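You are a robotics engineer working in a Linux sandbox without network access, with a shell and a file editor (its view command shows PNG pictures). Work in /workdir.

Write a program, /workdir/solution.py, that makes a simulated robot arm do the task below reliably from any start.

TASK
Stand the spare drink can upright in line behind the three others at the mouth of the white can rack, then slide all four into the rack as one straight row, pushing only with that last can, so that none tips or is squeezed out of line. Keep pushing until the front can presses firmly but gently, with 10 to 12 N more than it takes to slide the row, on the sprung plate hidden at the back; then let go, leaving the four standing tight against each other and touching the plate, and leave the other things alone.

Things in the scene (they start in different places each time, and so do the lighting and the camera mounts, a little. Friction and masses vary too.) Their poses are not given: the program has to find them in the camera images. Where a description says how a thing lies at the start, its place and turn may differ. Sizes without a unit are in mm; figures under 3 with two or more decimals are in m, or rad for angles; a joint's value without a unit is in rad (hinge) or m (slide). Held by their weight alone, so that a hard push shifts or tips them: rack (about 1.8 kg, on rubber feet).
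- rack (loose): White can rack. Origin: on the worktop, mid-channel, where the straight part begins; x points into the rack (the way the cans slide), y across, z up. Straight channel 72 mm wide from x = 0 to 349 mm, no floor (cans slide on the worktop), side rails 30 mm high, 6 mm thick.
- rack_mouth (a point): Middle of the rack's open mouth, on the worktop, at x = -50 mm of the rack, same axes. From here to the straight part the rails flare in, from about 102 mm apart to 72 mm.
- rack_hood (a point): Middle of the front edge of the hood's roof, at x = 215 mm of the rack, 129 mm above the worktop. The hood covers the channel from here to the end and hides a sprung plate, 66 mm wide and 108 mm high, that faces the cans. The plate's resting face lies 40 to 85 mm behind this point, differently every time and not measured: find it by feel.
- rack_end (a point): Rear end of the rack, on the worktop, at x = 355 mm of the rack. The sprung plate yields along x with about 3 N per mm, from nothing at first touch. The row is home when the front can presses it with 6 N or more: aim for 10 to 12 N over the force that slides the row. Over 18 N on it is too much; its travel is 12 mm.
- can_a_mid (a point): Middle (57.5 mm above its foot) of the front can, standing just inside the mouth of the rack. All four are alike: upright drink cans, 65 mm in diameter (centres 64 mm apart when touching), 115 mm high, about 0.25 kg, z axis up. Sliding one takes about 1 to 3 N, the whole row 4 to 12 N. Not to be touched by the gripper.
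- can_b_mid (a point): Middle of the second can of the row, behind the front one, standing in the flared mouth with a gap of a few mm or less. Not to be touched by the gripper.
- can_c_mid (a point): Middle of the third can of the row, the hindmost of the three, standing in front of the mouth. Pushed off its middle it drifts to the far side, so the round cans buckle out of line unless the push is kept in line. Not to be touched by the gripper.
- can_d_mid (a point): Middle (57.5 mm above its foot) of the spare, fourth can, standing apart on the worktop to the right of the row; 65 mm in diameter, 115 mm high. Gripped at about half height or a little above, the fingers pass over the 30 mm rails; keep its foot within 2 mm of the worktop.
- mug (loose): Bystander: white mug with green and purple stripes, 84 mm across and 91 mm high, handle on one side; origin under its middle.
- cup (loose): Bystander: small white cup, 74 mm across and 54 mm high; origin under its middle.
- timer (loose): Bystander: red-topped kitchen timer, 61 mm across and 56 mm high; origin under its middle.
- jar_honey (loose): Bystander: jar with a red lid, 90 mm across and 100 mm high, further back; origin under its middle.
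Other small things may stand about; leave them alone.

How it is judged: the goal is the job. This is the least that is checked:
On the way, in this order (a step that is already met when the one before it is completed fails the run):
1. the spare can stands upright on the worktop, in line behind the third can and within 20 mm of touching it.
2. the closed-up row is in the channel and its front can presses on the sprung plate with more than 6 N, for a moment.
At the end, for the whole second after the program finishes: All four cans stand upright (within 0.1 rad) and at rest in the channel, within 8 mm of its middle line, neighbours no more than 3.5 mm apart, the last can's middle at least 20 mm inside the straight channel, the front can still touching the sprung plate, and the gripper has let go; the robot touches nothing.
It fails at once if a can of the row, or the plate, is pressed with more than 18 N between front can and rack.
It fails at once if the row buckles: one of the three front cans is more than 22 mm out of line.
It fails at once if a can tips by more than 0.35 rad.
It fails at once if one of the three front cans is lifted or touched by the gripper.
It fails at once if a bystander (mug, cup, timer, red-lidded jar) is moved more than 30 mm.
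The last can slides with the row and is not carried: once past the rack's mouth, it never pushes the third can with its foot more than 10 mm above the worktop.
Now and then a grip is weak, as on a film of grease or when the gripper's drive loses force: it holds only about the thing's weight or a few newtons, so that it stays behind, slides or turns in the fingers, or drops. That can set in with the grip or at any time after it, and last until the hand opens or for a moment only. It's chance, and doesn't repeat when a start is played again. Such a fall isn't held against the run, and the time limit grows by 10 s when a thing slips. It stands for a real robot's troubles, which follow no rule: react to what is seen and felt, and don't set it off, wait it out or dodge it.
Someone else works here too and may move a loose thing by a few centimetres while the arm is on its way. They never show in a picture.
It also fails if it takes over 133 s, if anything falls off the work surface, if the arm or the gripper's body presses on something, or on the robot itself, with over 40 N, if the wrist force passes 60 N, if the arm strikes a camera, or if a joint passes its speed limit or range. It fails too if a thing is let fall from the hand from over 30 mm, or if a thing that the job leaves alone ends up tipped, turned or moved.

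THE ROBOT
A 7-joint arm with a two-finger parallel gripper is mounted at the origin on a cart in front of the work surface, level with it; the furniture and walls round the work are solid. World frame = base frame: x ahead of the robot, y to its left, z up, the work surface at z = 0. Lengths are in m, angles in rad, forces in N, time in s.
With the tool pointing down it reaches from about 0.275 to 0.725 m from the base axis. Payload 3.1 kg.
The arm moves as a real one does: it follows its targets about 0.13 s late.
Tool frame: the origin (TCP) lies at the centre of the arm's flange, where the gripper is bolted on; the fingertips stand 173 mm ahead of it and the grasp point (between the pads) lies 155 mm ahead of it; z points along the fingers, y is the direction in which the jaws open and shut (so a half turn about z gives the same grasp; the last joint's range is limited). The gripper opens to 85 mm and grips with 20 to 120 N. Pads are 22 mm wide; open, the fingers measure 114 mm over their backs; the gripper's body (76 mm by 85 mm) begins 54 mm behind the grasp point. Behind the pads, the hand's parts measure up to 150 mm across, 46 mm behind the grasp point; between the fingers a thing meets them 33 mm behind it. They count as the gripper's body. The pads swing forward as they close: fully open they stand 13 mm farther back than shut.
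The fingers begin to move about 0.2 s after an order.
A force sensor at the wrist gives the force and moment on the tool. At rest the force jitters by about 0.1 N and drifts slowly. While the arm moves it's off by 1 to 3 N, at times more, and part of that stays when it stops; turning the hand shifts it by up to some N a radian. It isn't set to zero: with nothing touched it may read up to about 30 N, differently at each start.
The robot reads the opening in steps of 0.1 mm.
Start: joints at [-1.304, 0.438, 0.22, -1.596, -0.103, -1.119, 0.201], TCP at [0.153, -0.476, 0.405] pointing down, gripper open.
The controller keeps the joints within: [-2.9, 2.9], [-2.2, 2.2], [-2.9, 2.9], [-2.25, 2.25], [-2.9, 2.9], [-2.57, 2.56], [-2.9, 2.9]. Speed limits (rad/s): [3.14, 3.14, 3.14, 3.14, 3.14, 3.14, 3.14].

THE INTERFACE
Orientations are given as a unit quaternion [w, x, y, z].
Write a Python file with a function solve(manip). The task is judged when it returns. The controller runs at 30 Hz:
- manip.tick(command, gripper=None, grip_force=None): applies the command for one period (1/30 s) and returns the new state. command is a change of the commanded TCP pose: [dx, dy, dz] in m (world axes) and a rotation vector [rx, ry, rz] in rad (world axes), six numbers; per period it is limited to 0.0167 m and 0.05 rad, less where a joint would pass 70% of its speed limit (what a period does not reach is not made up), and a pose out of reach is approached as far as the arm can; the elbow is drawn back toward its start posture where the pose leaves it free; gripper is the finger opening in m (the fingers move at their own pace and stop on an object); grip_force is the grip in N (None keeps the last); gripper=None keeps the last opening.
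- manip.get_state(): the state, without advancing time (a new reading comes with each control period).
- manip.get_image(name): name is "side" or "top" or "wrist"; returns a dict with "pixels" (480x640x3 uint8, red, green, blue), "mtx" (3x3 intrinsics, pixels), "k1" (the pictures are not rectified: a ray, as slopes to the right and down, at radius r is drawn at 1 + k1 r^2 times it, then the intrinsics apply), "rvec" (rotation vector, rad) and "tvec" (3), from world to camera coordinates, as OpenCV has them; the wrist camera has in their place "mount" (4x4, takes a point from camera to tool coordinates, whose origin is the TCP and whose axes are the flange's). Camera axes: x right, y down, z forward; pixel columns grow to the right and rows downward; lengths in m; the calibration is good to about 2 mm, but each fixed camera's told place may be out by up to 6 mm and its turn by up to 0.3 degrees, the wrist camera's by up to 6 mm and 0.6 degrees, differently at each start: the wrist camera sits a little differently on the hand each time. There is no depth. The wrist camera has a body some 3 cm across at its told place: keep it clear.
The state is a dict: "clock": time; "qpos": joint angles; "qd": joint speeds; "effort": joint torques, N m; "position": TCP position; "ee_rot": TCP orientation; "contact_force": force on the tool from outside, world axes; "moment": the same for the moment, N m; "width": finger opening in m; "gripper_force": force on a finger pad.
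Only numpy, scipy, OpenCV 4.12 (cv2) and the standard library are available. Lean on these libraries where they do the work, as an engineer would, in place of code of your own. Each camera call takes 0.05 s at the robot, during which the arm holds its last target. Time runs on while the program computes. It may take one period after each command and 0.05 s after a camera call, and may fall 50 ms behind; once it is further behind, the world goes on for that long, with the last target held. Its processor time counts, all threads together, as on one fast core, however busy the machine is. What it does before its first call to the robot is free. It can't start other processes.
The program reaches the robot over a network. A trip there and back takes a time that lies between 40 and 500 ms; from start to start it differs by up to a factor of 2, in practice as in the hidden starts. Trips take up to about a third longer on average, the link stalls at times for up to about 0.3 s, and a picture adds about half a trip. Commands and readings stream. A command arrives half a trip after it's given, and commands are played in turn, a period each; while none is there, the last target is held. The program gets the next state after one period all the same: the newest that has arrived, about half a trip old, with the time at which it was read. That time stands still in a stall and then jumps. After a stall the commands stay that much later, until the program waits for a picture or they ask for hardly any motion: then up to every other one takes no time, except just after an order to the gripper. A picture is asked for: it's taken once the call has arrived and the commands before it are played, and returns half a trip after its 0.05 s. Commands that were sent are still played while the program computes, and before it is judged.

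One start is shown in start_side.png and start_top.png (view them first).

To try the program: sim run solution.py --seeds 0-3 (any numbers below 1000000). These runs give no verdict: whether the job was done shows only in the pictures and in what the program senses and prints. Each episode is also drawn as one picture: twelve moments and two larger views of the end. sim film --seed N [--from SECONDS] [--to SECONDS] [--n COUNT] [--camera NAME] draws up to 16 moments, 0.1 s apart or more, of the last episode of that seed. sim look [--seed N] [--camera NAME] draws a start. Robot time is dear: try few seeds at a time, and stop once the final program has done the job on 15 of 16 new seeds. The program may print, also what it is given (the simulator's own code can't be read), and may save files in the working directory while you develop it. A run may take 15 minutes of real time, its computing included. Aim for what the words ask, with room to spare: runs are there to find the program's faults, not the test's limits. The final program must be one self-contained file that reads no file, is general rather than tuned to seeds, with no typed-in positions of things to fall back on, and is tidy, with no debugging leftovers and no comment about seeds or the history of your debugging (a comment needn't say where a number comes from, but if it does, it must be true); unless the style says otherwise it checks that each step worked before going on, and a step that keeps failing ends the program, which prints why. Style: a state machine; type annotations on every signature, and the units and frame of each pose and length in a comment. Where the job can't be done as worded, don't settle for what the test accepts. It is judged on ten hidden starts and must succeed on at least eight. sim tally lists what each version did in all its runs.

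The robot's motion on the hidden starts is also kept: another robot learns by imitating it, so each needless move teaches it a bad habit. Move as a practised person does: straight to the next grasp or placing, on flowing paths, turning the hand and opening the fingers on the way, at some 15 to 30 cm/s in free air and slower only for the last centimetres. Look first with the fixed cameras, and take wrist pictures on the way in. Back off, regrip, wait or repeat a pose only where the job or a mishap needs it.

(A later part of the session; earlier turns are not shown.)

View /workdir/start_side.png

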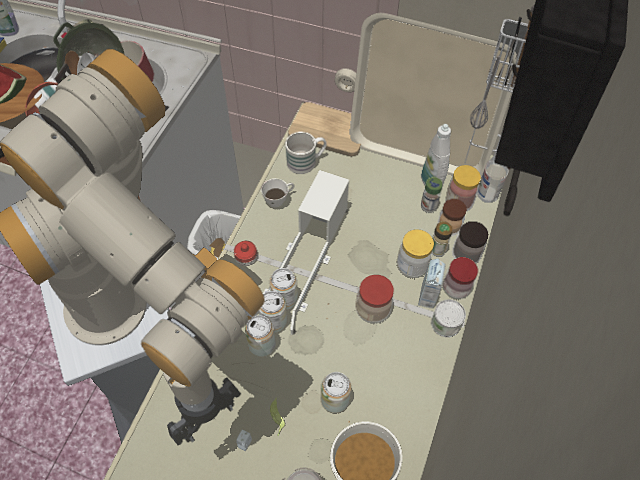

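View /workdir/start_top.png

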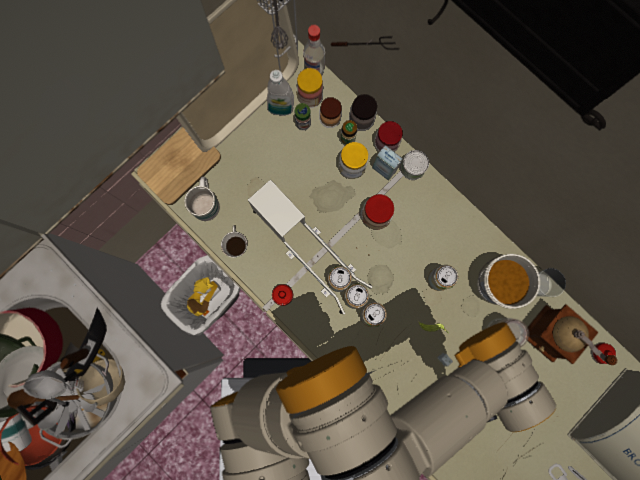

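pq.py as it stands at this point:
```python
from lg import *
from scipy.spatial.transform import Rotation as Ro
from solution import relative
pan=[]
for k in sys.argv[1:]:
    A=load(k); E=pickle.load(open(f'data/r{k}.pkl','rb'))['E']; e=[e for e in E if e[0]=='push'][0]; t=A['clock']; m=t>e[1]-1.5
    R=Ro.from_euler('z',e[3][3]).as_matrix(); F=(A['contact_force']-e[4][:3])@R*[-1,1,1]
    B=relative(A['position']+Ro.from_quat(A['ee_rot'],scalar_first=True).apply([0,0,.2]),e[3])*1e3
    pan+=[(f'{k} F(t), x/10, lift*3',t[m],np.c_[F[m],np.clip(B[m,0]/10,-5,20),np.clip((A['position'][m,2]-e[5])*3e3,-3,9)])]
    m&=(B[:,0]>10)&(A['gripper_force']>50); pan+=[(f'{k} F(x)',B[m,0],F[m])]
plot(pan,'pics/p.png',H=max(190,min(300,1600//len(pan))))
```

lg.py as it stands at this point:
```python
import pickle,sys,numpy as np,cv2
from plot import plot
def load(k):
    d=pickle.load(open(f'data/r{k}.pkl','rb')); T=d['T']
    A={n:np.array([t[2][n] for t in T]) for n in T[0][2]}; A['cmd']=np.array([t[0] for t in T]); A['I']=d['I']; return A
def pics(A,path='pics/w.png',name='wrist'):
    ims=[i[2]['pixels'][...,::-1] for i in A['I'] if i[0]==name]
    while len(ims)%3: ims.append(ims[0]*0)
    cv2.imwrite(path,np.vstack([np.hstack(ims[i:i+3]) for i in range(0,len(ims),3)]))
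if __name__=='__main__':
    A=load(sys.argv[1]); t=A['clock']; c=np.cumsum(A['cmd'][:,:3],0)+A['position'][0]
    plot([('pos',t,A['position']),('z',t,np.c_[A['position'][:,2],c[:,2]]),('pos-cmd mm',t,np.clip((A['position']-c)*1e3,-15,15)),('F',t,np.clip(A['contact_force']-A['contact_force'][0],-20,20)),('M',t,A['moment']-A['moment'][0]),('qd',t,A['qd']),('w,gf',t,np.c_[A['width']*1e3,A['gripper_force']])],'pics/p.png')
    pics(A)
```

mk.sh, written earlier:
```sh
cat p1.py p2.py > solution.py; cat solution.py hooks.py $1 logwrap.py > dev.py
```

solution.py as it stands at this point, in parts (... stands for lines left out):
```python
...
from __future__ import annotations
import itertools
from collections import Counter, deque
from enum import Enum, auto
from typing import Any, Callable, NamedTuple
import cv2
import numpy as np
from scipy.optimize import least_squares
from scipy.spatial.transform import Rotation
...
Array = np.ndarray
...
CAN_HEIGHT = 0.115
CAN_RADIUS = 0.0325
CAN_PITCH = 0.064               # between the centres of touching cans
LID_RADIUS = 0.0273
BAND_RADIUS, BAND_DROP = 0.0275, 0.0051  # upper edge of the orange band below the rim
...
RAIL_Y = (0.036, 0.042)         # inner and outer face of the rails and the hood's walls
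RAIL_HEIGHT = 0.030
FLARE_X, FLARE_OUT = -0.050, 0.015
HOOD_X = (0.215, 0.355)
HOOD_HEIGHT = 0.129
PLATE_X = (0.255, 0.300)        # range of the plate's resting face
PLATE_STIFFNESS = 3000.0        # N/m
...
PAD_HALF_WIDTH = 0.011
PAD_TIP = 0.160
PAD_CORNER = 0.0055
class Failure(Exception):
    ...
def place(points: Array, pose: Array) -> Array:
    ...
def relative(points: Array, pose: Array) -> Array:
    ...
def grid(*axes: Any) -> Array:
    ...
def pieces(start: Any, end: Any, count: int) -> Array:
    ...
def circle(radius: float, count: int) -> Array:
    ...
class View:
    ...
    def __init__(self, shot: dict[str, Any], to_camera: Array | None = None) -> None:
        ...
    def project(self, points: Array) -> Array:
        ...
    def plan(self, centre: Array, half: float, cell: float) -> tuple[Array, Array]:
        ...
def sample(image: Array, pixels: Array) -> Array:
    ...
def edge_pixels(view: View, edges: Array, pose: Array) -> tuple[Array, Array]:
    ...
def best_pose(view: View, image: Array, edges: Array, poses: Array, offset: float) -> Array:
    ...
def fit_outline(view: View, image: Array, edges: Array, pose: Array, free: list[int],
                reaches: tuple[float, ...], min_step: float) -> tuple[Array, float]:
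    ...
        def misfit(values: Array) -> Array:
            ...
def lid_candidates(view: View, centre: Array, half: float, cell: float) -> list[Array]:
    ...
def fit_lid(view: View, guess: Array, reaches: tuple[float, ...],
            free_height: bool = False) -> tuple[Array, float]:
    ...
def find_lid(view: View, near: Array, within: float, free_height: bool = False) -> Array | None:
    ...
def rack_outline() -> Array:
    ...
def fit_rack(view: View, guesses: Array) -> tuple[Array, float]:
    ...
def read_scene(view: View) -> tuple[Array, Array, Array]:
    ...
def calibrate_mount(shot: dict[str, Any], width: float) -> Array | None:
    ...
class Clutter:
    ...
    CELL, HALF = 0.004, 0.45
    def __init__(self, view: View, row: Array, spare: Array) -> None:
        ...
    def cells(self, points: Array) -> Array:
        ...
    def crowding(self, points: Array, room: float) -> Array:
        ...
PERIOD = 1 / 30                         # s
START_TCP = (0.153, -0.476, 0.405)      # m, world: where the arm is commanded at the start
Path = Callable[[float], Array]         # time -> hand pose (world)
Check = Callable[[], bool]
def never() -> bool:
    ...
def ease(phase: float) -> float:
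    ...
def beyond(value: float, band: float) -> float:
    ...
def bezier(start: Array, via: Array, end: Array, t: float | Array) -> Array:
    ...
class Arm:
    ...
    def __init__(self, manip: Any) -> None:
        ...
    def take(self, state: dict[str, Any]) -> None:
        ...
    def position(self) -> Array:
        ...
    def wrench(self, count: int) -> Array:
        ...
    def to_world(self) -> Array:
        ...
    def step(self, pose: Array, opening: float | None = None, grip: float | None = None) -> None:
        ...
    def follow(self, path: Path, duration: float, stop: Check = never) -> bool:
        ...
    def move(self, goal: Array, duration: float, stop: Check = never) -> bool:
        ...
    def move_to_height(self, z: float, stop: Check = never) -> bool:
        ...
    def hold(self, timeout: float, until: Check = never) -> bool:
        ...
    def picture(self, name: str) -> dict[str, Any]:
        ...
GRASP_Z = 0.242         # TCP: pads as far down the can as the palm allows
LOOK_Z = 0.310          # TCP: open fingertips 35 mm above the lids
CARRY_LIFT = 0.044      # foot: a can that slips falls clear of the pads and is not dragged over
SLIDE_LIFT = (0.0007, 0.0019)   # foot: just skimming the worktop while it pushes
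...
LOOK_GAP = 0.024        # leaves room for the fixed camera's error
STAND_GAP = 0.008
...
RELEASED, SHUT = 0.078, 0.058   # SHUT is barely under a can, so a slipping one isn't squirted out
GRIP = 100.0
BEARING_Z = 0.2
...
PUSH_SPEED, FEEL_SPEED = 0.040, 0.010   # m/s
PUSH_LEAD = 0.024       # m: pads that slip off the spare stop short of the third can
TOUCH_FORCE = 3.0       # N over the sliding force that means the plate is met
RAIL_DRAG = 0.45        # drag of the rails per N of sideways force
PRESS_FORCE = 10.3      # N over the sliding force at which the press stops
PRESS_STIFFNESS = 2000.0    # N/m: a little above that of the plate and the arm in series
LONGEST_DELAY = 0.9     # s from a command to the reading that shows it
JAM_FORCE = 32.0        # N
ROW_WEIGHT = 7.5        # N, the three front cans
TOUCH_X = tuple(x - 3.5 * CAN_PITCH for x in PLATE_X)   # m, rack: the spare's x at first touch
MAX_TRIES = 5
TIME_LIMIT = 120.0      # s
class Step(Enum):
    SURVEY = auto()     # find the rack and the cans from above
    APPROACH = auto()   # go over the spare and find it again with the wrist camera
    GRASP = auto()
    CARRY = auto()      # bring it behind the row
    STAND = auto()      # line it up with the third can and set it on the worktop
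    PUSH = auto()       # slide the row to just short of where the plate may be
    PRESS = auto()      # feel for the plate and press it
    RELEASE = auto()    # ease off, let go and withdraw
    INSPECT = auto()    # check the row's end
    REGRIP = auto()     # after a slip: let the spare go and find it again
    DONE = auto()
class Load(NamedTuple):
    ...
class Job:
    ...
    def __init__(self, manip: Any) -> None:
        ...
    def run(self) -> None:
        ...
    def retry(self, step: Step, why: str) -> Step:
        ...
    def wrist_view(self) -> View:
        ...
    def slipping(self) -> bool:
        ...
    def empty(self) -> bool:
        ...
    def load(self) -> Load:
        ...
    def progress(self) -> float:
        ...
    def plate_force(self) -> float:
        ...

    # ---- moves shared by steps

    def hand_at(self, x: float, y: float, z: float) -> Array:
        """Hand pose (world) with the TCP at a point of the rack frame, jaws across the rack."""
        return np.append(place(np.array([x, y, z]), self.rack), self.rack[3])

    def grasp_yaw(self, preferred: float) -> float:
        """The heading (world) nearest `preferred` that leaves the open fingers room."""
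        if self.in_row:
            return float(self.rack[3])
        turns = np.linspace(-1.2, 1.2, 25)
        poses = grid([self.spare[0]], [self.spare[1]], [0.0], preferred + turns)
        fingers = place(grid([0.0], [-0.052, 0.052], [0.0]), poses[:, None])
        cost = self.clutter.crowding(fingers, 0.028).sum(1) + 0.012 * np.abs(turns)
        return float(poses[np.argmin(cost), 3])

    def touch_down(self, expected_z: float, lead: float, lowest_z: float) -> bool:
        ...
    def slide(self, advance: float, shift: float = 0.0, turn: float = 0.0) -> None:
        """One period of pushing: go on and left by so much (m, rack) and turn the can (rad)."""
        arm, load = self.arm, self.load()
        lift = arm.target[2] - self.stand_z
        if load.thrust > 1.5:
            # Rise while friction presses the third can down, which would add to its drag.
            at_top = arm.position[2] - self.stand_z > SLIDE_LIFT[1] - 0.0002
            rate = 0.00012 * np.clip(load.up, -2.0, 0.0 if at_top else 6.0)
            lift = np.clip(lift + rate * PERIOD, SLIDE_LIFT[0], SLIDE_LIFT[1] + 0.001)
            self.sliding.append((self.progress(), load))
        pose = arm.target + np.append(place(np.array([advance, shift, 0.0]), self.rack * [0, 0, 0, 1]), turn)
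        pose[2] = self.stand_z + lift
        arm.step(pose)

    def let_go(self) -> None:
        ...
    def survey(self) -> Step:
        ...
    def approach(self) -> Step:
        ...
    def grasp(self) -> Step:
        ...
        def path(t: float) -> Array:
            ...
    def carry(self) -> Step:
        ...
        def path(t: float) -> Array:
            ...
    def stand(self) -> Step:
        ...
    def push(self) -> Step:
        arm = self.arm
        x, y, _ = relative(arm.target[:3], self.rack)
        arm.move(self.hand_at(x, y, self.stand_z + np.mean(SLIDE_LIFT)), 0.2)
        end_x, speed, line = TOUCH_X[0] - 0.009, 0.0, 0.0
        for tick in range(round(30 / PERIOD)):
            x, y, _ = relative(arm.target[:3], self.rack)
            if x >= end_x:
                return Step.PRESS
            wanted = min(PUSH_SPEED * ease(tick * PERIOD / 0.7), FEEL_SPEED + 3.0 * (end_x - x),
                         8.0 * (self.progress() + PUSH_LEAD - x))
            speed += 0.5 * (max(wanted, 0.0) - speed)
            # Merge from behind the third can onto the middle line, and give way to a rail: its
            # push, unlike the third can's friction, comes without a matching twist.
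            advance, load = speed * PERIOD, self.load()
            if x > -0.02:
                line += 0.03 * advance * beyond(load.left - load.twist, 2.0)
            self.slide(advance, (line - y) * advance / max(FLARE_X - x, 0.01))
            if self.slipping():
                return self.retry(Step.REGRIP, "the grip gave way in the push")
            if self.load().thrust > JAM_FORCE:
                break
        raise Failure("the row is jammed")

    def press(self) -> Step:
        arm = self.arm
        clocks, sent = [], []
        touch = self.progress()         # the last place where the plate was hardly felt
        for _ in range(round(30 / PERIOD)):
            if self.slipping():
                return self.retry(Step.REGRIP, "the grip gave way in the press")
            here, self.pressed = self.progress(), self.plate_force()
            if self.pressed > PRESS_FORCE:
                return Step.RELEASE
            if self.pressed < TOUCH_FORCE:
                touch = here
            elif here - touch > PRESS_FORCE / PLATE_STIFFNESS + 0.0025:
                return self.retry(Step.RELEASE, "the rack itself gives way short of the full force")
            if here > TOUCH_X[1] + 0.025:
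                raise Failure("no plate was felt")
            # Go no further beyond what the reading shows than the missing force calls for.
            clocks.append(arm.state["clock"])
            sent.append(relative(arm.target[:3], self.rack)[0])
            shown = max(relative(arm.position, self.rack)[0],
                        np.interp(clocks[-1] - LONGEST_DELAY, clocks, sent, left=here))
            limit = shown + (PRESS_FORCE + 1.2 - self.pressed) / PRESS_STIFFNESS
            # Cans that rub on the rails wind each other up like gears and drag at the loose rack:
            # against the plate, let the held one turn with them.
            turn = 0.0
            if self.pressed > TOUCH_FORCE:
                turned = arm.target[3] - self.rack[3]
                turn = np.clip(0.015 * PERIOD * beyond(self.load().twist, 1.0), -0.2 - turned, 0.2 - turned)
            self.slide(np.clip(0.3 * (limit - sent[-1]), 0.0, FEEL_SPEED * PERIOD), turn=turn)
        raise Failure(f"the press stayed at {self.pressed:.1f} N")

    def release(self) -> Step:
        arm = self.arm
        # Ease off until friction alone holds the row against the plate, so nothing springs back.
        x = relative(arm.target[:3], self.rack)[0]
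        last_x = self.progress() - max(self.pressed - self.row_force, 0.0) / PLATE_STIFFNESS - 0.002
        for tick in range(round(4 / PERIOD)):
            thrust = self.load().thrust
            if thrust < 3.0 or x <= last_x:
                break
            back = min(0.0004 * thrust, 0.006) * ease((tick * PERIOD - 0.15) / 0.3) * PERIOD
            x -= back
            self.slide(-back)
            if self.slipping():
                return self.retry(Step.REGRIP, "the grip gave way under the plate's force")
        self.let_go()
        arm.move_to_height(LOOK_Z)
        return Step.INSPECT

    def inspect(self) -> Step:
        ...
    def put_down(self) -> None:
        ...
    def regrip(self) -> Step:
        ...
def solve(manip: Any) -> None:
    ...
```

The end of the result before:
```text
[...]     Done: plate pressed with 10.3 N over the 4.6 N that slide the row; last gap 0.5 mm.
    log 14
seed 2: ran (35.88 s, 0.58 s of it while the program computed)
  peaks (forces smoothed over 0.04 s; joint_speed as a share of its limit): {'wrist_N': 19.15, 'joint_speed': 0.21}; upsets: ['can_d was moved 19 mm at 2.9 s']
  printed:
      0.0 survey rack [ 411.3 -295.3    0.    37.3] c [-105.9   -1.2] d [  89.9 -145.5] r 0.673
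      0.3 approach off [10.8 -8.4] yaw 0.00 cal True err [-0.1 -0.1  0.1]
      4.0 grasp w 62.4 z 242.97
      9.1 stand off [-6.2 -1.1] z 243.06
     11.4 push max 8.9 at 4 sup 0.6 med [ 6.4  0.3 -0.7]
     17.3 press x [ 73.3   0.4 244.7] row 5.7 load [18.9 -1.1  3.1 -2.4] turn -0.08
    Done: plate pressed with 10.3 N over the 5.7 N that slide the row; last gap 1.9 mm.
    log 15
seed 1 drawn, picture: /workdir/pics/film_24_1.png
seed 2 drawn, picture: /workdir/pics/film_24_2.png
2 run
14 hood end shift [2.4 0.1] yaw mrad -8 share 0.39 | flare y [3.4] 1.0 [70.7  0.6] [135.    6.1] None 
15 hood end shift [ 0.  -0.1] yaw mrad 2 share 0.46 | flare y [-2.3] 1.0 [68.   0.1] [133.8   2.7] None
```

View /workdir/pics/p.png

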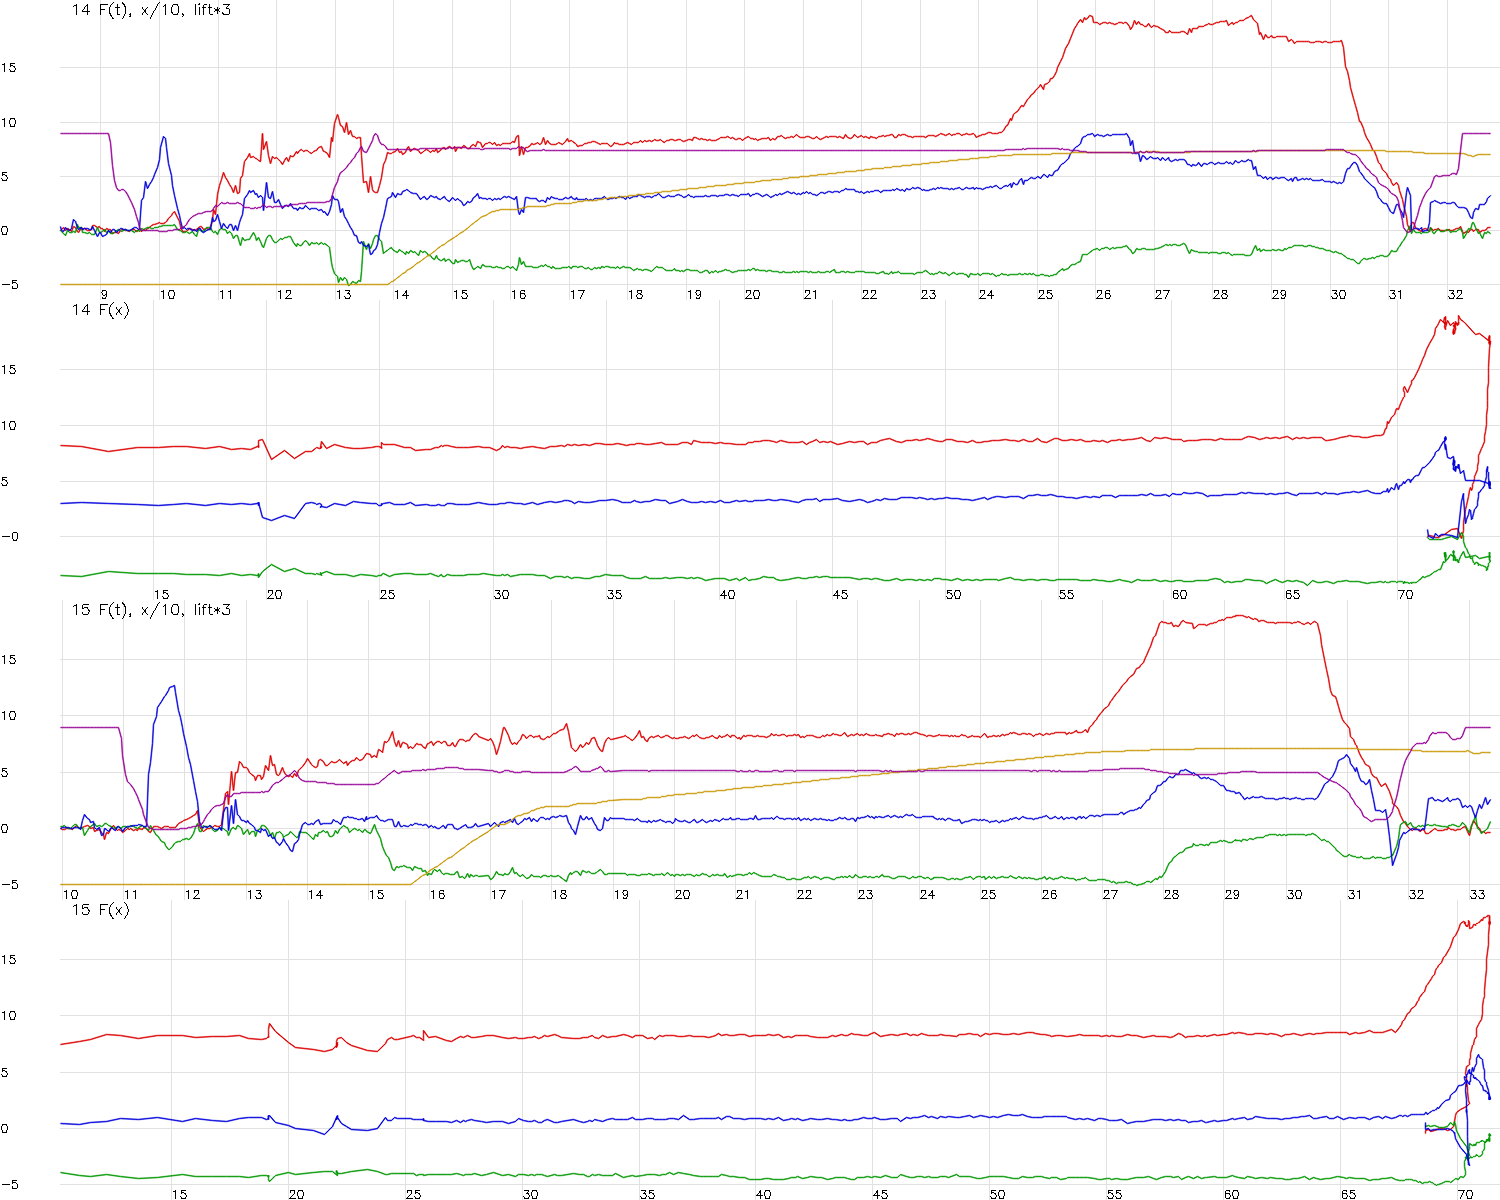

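```bash
cd /workdir; python3 - <<'E'
s=open('p2.py').read()
def rep(a,b):
    global s
    assert a in s,a
    s=s.replace(a,b)
rep("/ PLATE_STIFFNESS - 0.002\n","/ PLATE_STIFFNESS - 0.001\n")
rep("thrust < 3.0 or","thrust < 5.0 or"); rep("min(0.0004 * thrust, 0.006)","min(0.00035 * thrust, 0.005)")
rep('''            at_top = arm.position[2] - self.stand_z > SLIDE_LIFT[1] - 0.0002
            rate = 0.00012 * np.clip(load.up, -2.0, 0.0 if at_top else 6.0)
            lift = np.clip(lift + rate * PERIOD, SLIDE_LIFT[0], SLIDE_LIFT[1] + 0.001)
''','''            headroom = self.stand_z + SLIDE_LIFT[1] - arm.position[2]
            rate = max(min(0.00012 * min(load.up, 6.0), 1.0 * headroom), -0.00024)
            lift = np.clip(lift + rate * PERIOD, SLIDE_LIFT[0], SLIDE_LIFT[1] + 0.0006)
''')
open('p2.py','w').write(s)
E
sh mk.sh; sim run dev.py --seeds 5-10 | grep -v drawn; python3 chk.py 16 17 18 19 20 21; python3 pq.py 16 17 18 19 20 21
```

View /workdir/pics/p.png

```text
seed 5: ran (28.05 s, 0.28 s of it while the program computed)
  peaks (forces smoothed over 0.04 s; joint_speed as a share of its limit): {'wrist_N': 17.25, 'joint_speed': 0.3}
  printed:
      0.0 survey rack [ 457.7 -197.5    0.    40.9] c [-103.7    2.2] d [-144.5  -91.7] r 0.545
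      0.4 approach off [ 1.9 -0.5] yaw 0.10 cal True err [-0.1 -0.2  0. ]
      3.7 grasp w 62.0 z 242.71
      7.0 stand off [ 1.3 -1.7] z 242.75
      9.3 push max 5.0 at -154 sup 2.1 med [4.3 1.  0.4]
     15.1 press x [ 59.4   0.6 244.2] row 3.7 load [16.1 -1.1  3.9 -0.7] turn 0.03
    Done: plate pressed with 10.5 N over the 3.7 N that slide the row; last gap -0.5 mm.
    log 16
seed 6: ran (36.73 s, 0.9 s of it while the program computed)
  peaks (forces smoothed over 0.04 s; joint_speed as a share of its limit): {'wrist_N': 22.35, 'joint_speed': 0.32}
  printed:
      0.0 survey rack [ 421.5 -214.3    0.    42.9] c [-106.1    2.5] d [-132.2  -95.9] r 0.541
      0.3 approach off [-2.2  3.3] yaw 0.20 cal True err [-0.1 -0.1 -0.1]
      4.2 grasp w 62.0 z 242.87
      7.6 stand off [-1.3  2.3] z 242.94
     10.0 push max 8.7 at -155 sup 5.0 med [7.  1.7 1.1]
     16.0 press x [ 76.7   0.9 244.5] row 5.1 load [20.   1.2  5.7 -0.3] turn 0.03
    Done: plate pressed with 10.5 N over the 5.1 N that slide the row; last gap -0.1 mm.
    log 17
seed 7: ran (34.45 s, 0.56 s of it while the program computed)
  peaks (forces smoothed over 0.04 s; joint_speed as a share of its limit): {'wrist_N': 29.56, 'joint_speed': 0.25}
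  printed:
      0.0 survey rack [ 463.7 -144.6    0.    40.1] c [-105.2   -0.5] d [ -59.7 -246.7] r 0.686
      0.3 approach off [-4.4  0.1] yaw 0.00 cal True err [-0.1 -0.2  0.3]
      3.6 grasp w 62.6 z 242.93
      8.0 stand off [-4.4 -1.3] z 242.95
     10.2 push max 14.6 at -71 sup 5.9 med [ 8.1  2.8 -1. ]
     17.6 press x [ 48.6  -0.3 244.5] row 5.5 load [26.9 -2.4 13.2 -2.3] turn -0.08
    Done: plate pressed with 10.5 N over the 5.5 N that slide the row; last gap 0.5 mm.
    log 18
seed 8: ran (37.53 s, 0.53 s of it while the program computed)
  peaks (forces smoothed over 0.04 s; joint_speed as a share of its limit): {'wrist_N': 20.45, 'joint_speed': 0.24}; upsets: ['can_d was moved 16 mm at 3.1 s']
  printed:
      0.0 survey rack [ 446.8 -164.6    0.    50.1] c [-106.1   -2.5] d [ -54.5 -186.2] r 0.643
      0.3 approach off [ 9.2 16.1] yaw 0.00 cal True err [-0.3 -0.2  0.1]
      4.1 grasp w 62.0 z 242.86
    8.2 s: the grip gave way in the carry; going on with REGRIP
      8.2 regrip 
     12.2 grasp w 61.9 z 242.44
     14.8 stand off [-0.3  1. ] z 242.46
     17.1 push max 11.1 at -13 sup 8.1 med [8.4 4.9 0.6]
     23.6 press x [ 52.5   0.4 244.4] row 5.1 load [16.8 -0.5  1.6 -1.7] turn -0.00
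    Done: plate pressed with 10.4 N over the 5.1 N that slide the row; last gap -0.7 mm.
    log 19
seed 9: ran (28.99 s, 0.47 s of it while the program computed)
  peaks (forces smoothed over 0.04 s; joint_speed as a share of its limit): {'wrist_N': 14.48, 'joint_speed': 0.31}; upsets: ['can_d was moved 22 mm at 2.7 s']
  printed:
      0.0 survey rack [ 404.5 -277.2    0.    49.9] c [-105.9    1.7] d [ -96.7 -196.4] r 0.686
      0.2 approach off [-25.  -11.3] yaw 0.00 cal True err [-0.2 -0.1  0.3]
      3.7 grasp w 62.6 z 242.90
      7.6 stand off [-7.4 -4.2] z 242.98
      9.7 push max 6.6 at -159 sup 4.5 med [ 3.1 -0.7  0.1]
     15.4 press x [ 73.7   0.4 244.4] row 3.3 load [13.8  0.1  0.4 -1. ] turn -0.00
    Done: plate pressed with 10.3 N over the 3.3 N that slide the row; last gap 1.4 mm.
    log 20
seed 10: ran (27.0 s, 0.29 s of it while the program computed)
  peaks (forces smoothed over 0.04 s; joint_speed as a share of its limit): {'wrist_N': 16.41, 'joint_speed': 0.29}
  printed:
      0.0 survey rack [ 481.2 -171.7    0.    38.3] c [-103.9    0.8] d [-164.8 -216.7] r 0.658
      0.3 approach off [ 0.2 -2.8] yaw 0.00 cal True err [-0.2 -0.2  0.4]
      3.4 grasp w 62.2 z 242.91
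      7.2 stand off [-0.3 -6.8] z 243.01
      9.4 push max 7.7 at -134 sup 2.3 med [ 4.1  0.3 -0.4]
     15.0 press x [ 66.5  -0.1 244.3] row 4.0 load [16.1 -1.1  3.  -2.8] turn -0.04
    Done: plate pressed with 10.3 N over the 4.0 N that slide the row; last gap 0.6 mm.
    log 21
6 run
16 hood end shift [ 0.7 -0.1] yaw mrad 1 share 0.45 | flare y [0.9] 1.0 [54.9  2. ] [118.5   1.3] None 
17 hood end shift [-0.1  0.1] yaw mrad 0 share 0.38 | flare y [0.8] 1.0 [72.   3.7] [135.9   2.1] None 
18 hood end shift [1.2 0. ] yaw mrad -2 share 0.52 | flare y [0.5] 1.0 [41.6  2.7] [106.1   2.8] None 
19 hood end shift [-0.2  0.1] yaw mrad 0 share 0.48 | flare y [-1.4] 1.0 [48.3  2.1] [111.6  -0.1] None 
20 hood end shift [ 0.2 -0.1] yaw mrad 0 share 0.35 | flare y [1.1] 1.0 [68.7  1. ] [134.    1.2] None 
21 hood end shift [0. 0.] yaw mrad 1 share 0.41 | flare y [3.1] 1.0 [61.3 -0.3] [125.8   3.9] None
```

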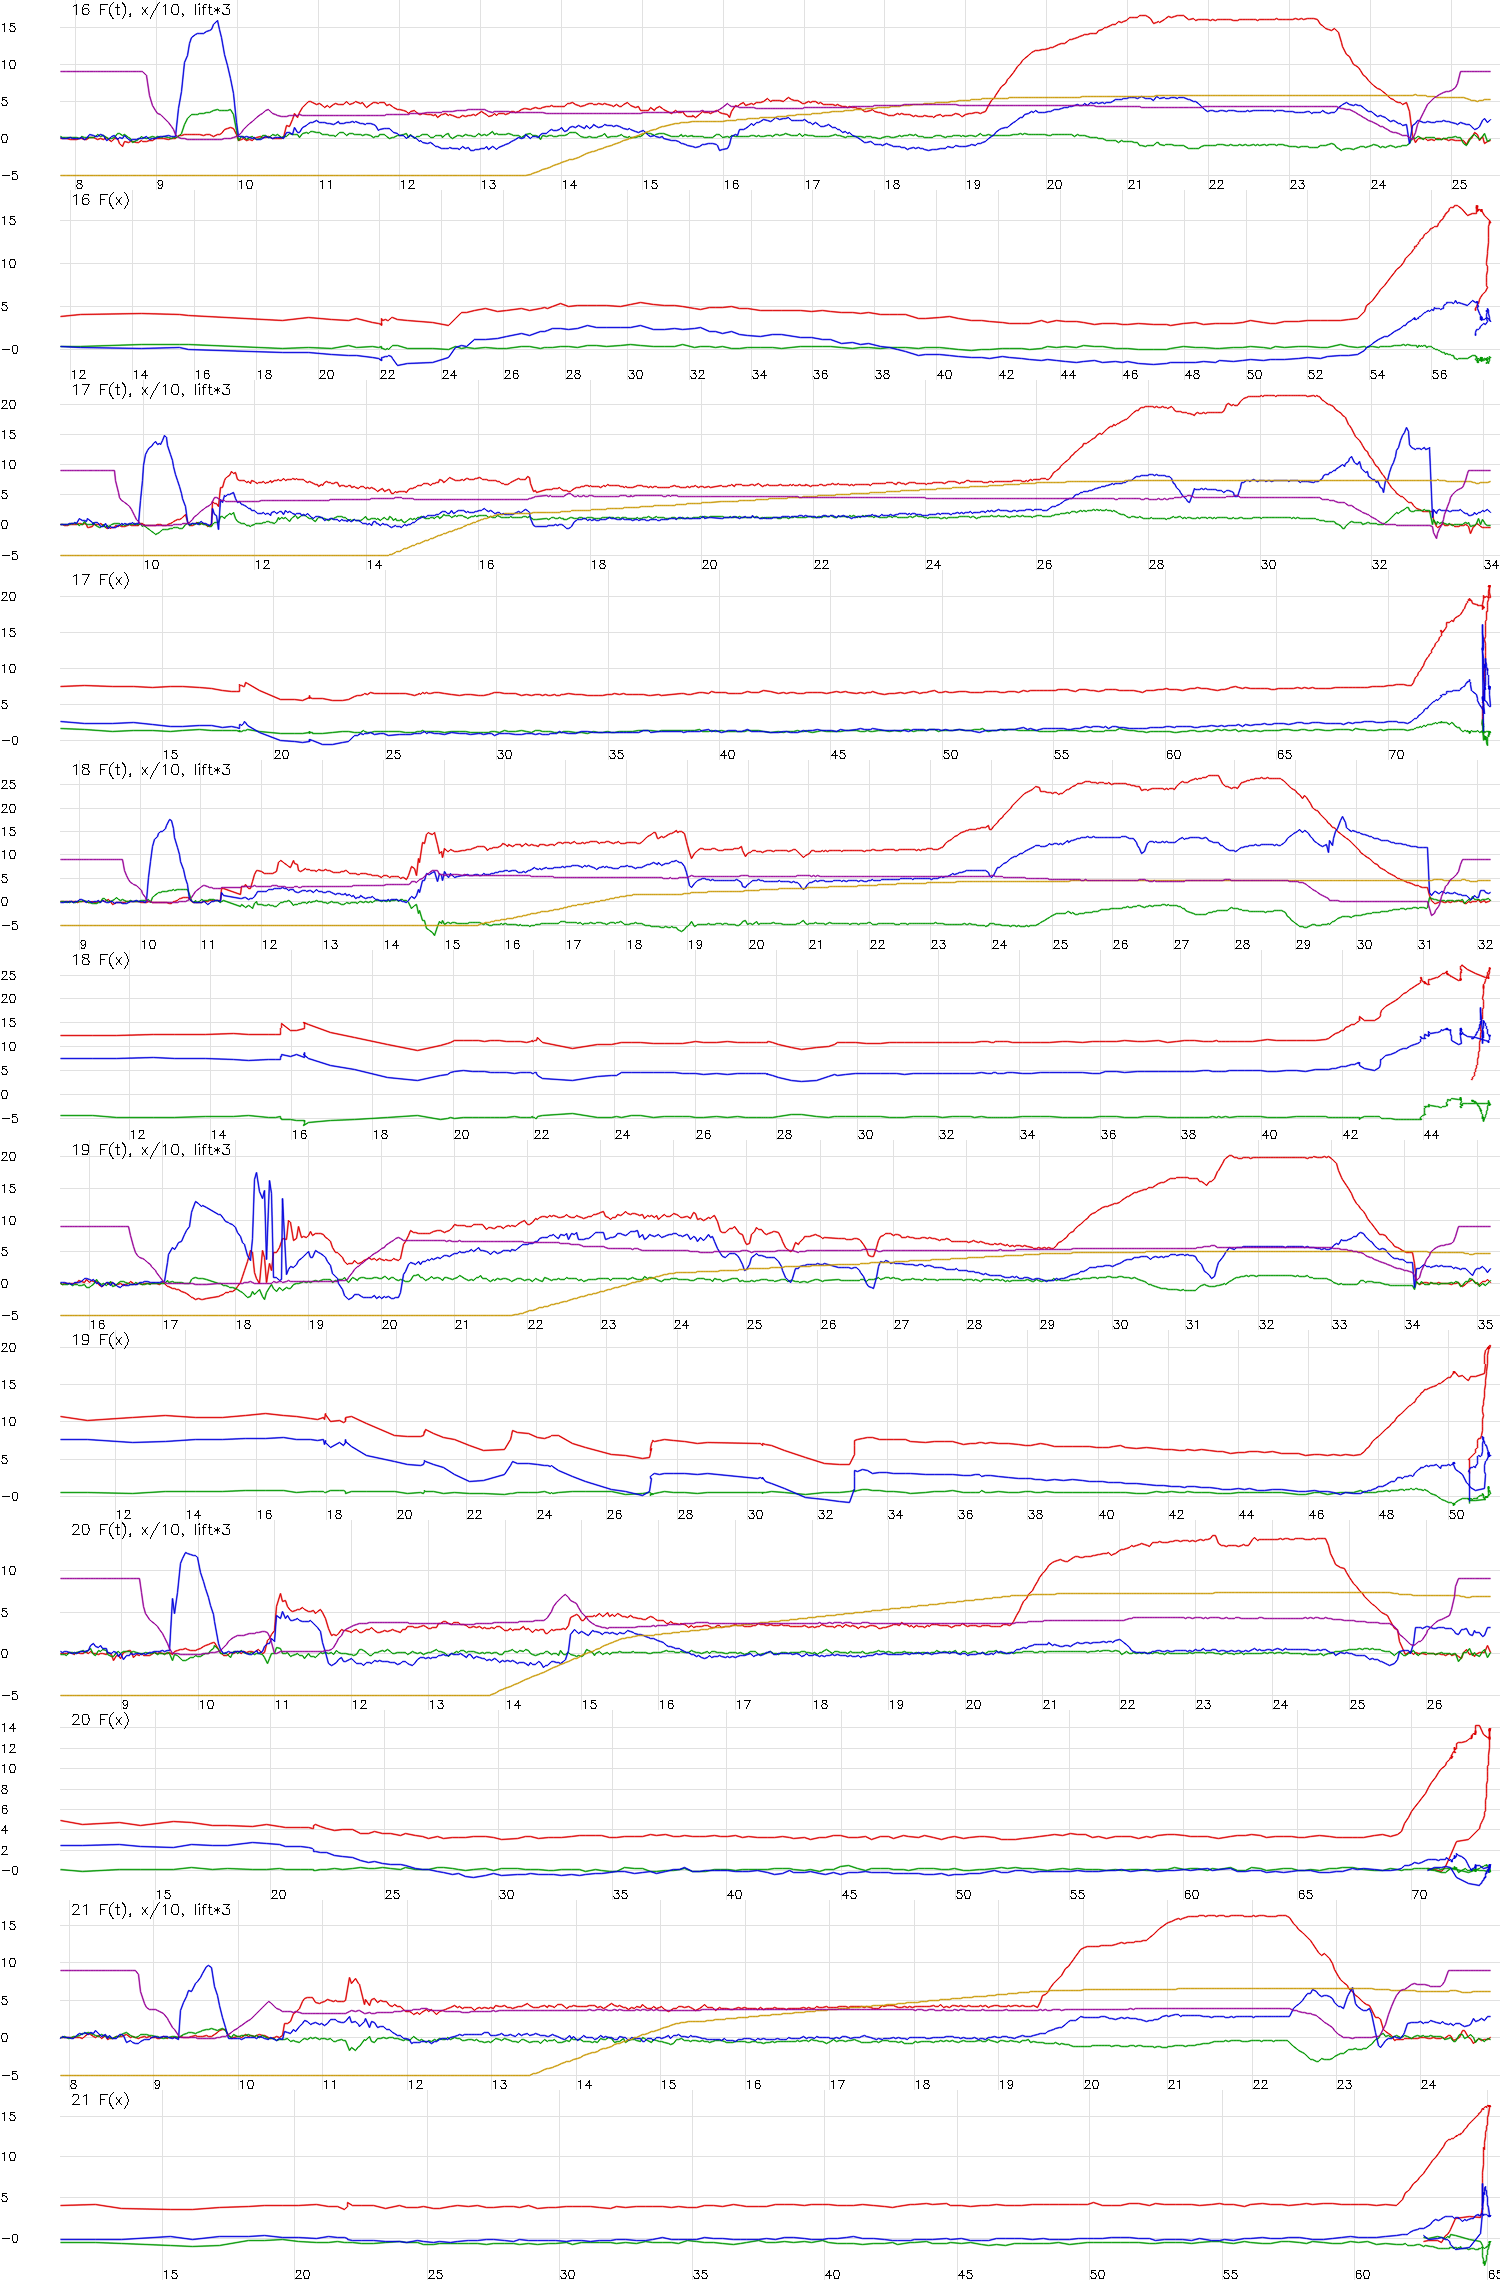

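```bash
cd /workdir; python3 - <<'E'
from lg import *
for k,t in ((15,2.9),(7,2.2),(19,3.1),(20,2.7),(5,3.0)):
    A=load(k); g=A['position'][np.argmax(A['gripper_force']>5)]
    for dt in (-.05,.05):
        p=np.array([np.interp(t+dt,A['clock'],A['position'][:,i]) for i in range(3)]); print(k,'xy',round(np.linalg.norm((p-g)[:2]),3),'3d',round(np.linalg.norm(p-[0,0,.155]-np.r_[g[:2],.0575]),3),end='   ')
    print()
s=open('p2.py').read()
def rep(a,b):
    global s
    assert a in s,a
    s=s.replace(a,b)
a=s.index("        x = relative(arm.target[:3], self.rack)[0]\n        last_x"); b=s.index("            if self.slipping():\n                return self.retry(Step.REGRIP, \"the grip gave way under")
s=s[:a]+'''        start, back = arm.target, 0.0
        flex = relative(start[:3], self.rack)[0] - self.progress()
        most = flex + max(self.pressed - self.row_force, 0.0) / PLATE_STIFFNESS + 0.0015
        for tick in range(round(4 / PERIOD)):
            thrust = self.load().thrust
            if thrust < 3.5 or back >= most:
                break
            back += min(0.0003 * thrust, 0.005) * ease((tick * PERIOD - 0.15) / 0.3) * PERIOD
            rise = min(0.35 * back, 0.001)      # the hand sags as the arm unwinds
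            arm.step(start + self.along_rack(-back, 0.0, rise))
'''+s[b:]
rep('''        pose = arm.target + np.append(place(np.array([advance, shift, 0.0]), self.rack * [0, 0, 0, 1]), turn)
        pose[2] = self.stand_z + lift
        arm.step(pose)
''','''        arm.step(arm.target + self.along_rack(advance, shift, self.stand_z + lift - arm.target[2], turn))
''')
rep('''    def grasp_yaw(''','''    def along_rack(self, x: float, y: float, z: float, turn: float = 0.0) -> Array:
        """The change of the hand's pose (world) for a shift along the rack's axes and a turn."""
        return np.append(place(np.array([x, y, z]), self.rack * [0, 0, 0, 1]), turn)

    def grasp_yaw(''')
open('p2.py','w').write(s)
E
cat > probe.py <<'E'
_ins=Job.inspect
def _probe(self):
    r=_ins(self); arm=self.arm
    if r is Step.DONE:
        arm.hold(1.0); self.spare=find_lid(self.wrist_view(),np.r_[arm.position[:2],.115],.03); self.grasp()
        arm.step(arm.target+[0,0,.0012,0]); arm.hold(.3); out=[]
        for i in range(130):
            self.slide(.00005); l=self.load()
            if i%8==0: out.append(f'{self.progress()*1e3:.1f}:{l.thrust-l.up*self.row_force/7.5:.1f}')
        print('probe',' '.join(out))
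    return r
Job.inspect=_probe
E
sh mk.sh probe.py; sim run dev.py --seeds 9-10 | grep -E "seed|Done|probe|Stop|log|going|press"; sim run dev.py --seeds 5-5 | grep -E "seed|Done|probe|Stop|log|going|press";  python3 pq.py 22 23 24
```

View /workdir/pics/p.png

```text
15 xy 0.109 3d 0.18   15 xy 0.086 3d 0.16   
7 xy 0.212 3d 0.278   7 xy 0.182 3d 0.251   
19 xy 0.096 3d 0.166   19 xy 0.076 3d 0.147   
20 xy 0.047 3d 0.147   20 xy 0.03 3d 0.134   
5 xy 0.103 3d 0.175   5 xy 0.08 3d 0.156   
seed 9: ran (36.64 s, 0.38 s of it while the program computed)
     15.3 press x [ 73.9   0.4 244.2] row 3.7 load [14.3  0.1  0.4 -0.6] turn 0.00
    Done: plate pressed with 10.3 N over the 3.7 N that slide the row; last gap 1.4 mm.
    probe 68.6:-12.7 68.6:-12.7 68.6:-11.2 68.6:-9.1 68.6:-7.4 68.7:-5.7 68.8:-4.4 68.9:-3.4 69.1:-2.7 69.2:-2.0 69.3:0.1 69.4:1.8 69.4:3.0 69.5:5.1 69.5:6.2 69.7:6.8 69.8:7.5
    log 22
seed 10: ran (38.56 s, 0.34 s of it while the program computed)
    5.2 s: the grip gave way in the carry; going on with REGRIP
     17.3 press x [ 66.5   0.4 243.8] row 3.8 load [16.3 -1.1  4.  -0.7] turn 0.02
    Done: plate pressed with 10.4 N over the 3.8 N that slide the row; last gap 0.8 mm.
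    probe 62.7:-9.6 62.7:-9.6 62.7:-9.6 62.8:-7.9 62.8:-6.9 62.8:-6.1 62.8:-5.5 62.9:-4.9 62.9:-3.0 63.0:-1.1 63.0:2.3 63.1:6.4 63.1:6.7 63.2:7.3 63.3:8.2 63.4:8.6 63.7:9.3
    log 23
seed 9 drawn, picture: /workdir/pics/film_32_9.png
seed 10 drawn, picture: /workdir/pics/film_32_10.png
seed 5: ran (35.63 s, 0.43 s of it while the program computed)
     15.2 press x [ 58.7   0.4 244.1] row 3.7 load [16.8 -1.   5.6  1. ] turn 0.03
    Done: plate pressed with 10.3 N over the 3.7 N that slide the row; last gap 1.1 mm.
    probe 54.1:-10.6 54.1:-10.5 54.1:-10.5 54.1:-10.5 54.2:-8.1 54.2:-7.3 54.3:-6.5 54.3:-5.5 54.3:-5.0 54.4:-4.0 54.5:-2.1 54.7:-1.4 55.1:1.3 55.2:6.9 55.3:7.5 55.5:8.2 55.7:9.1
    log 24
seed 5 drawn, picture: /workdir/pics/film_33_5.png
```

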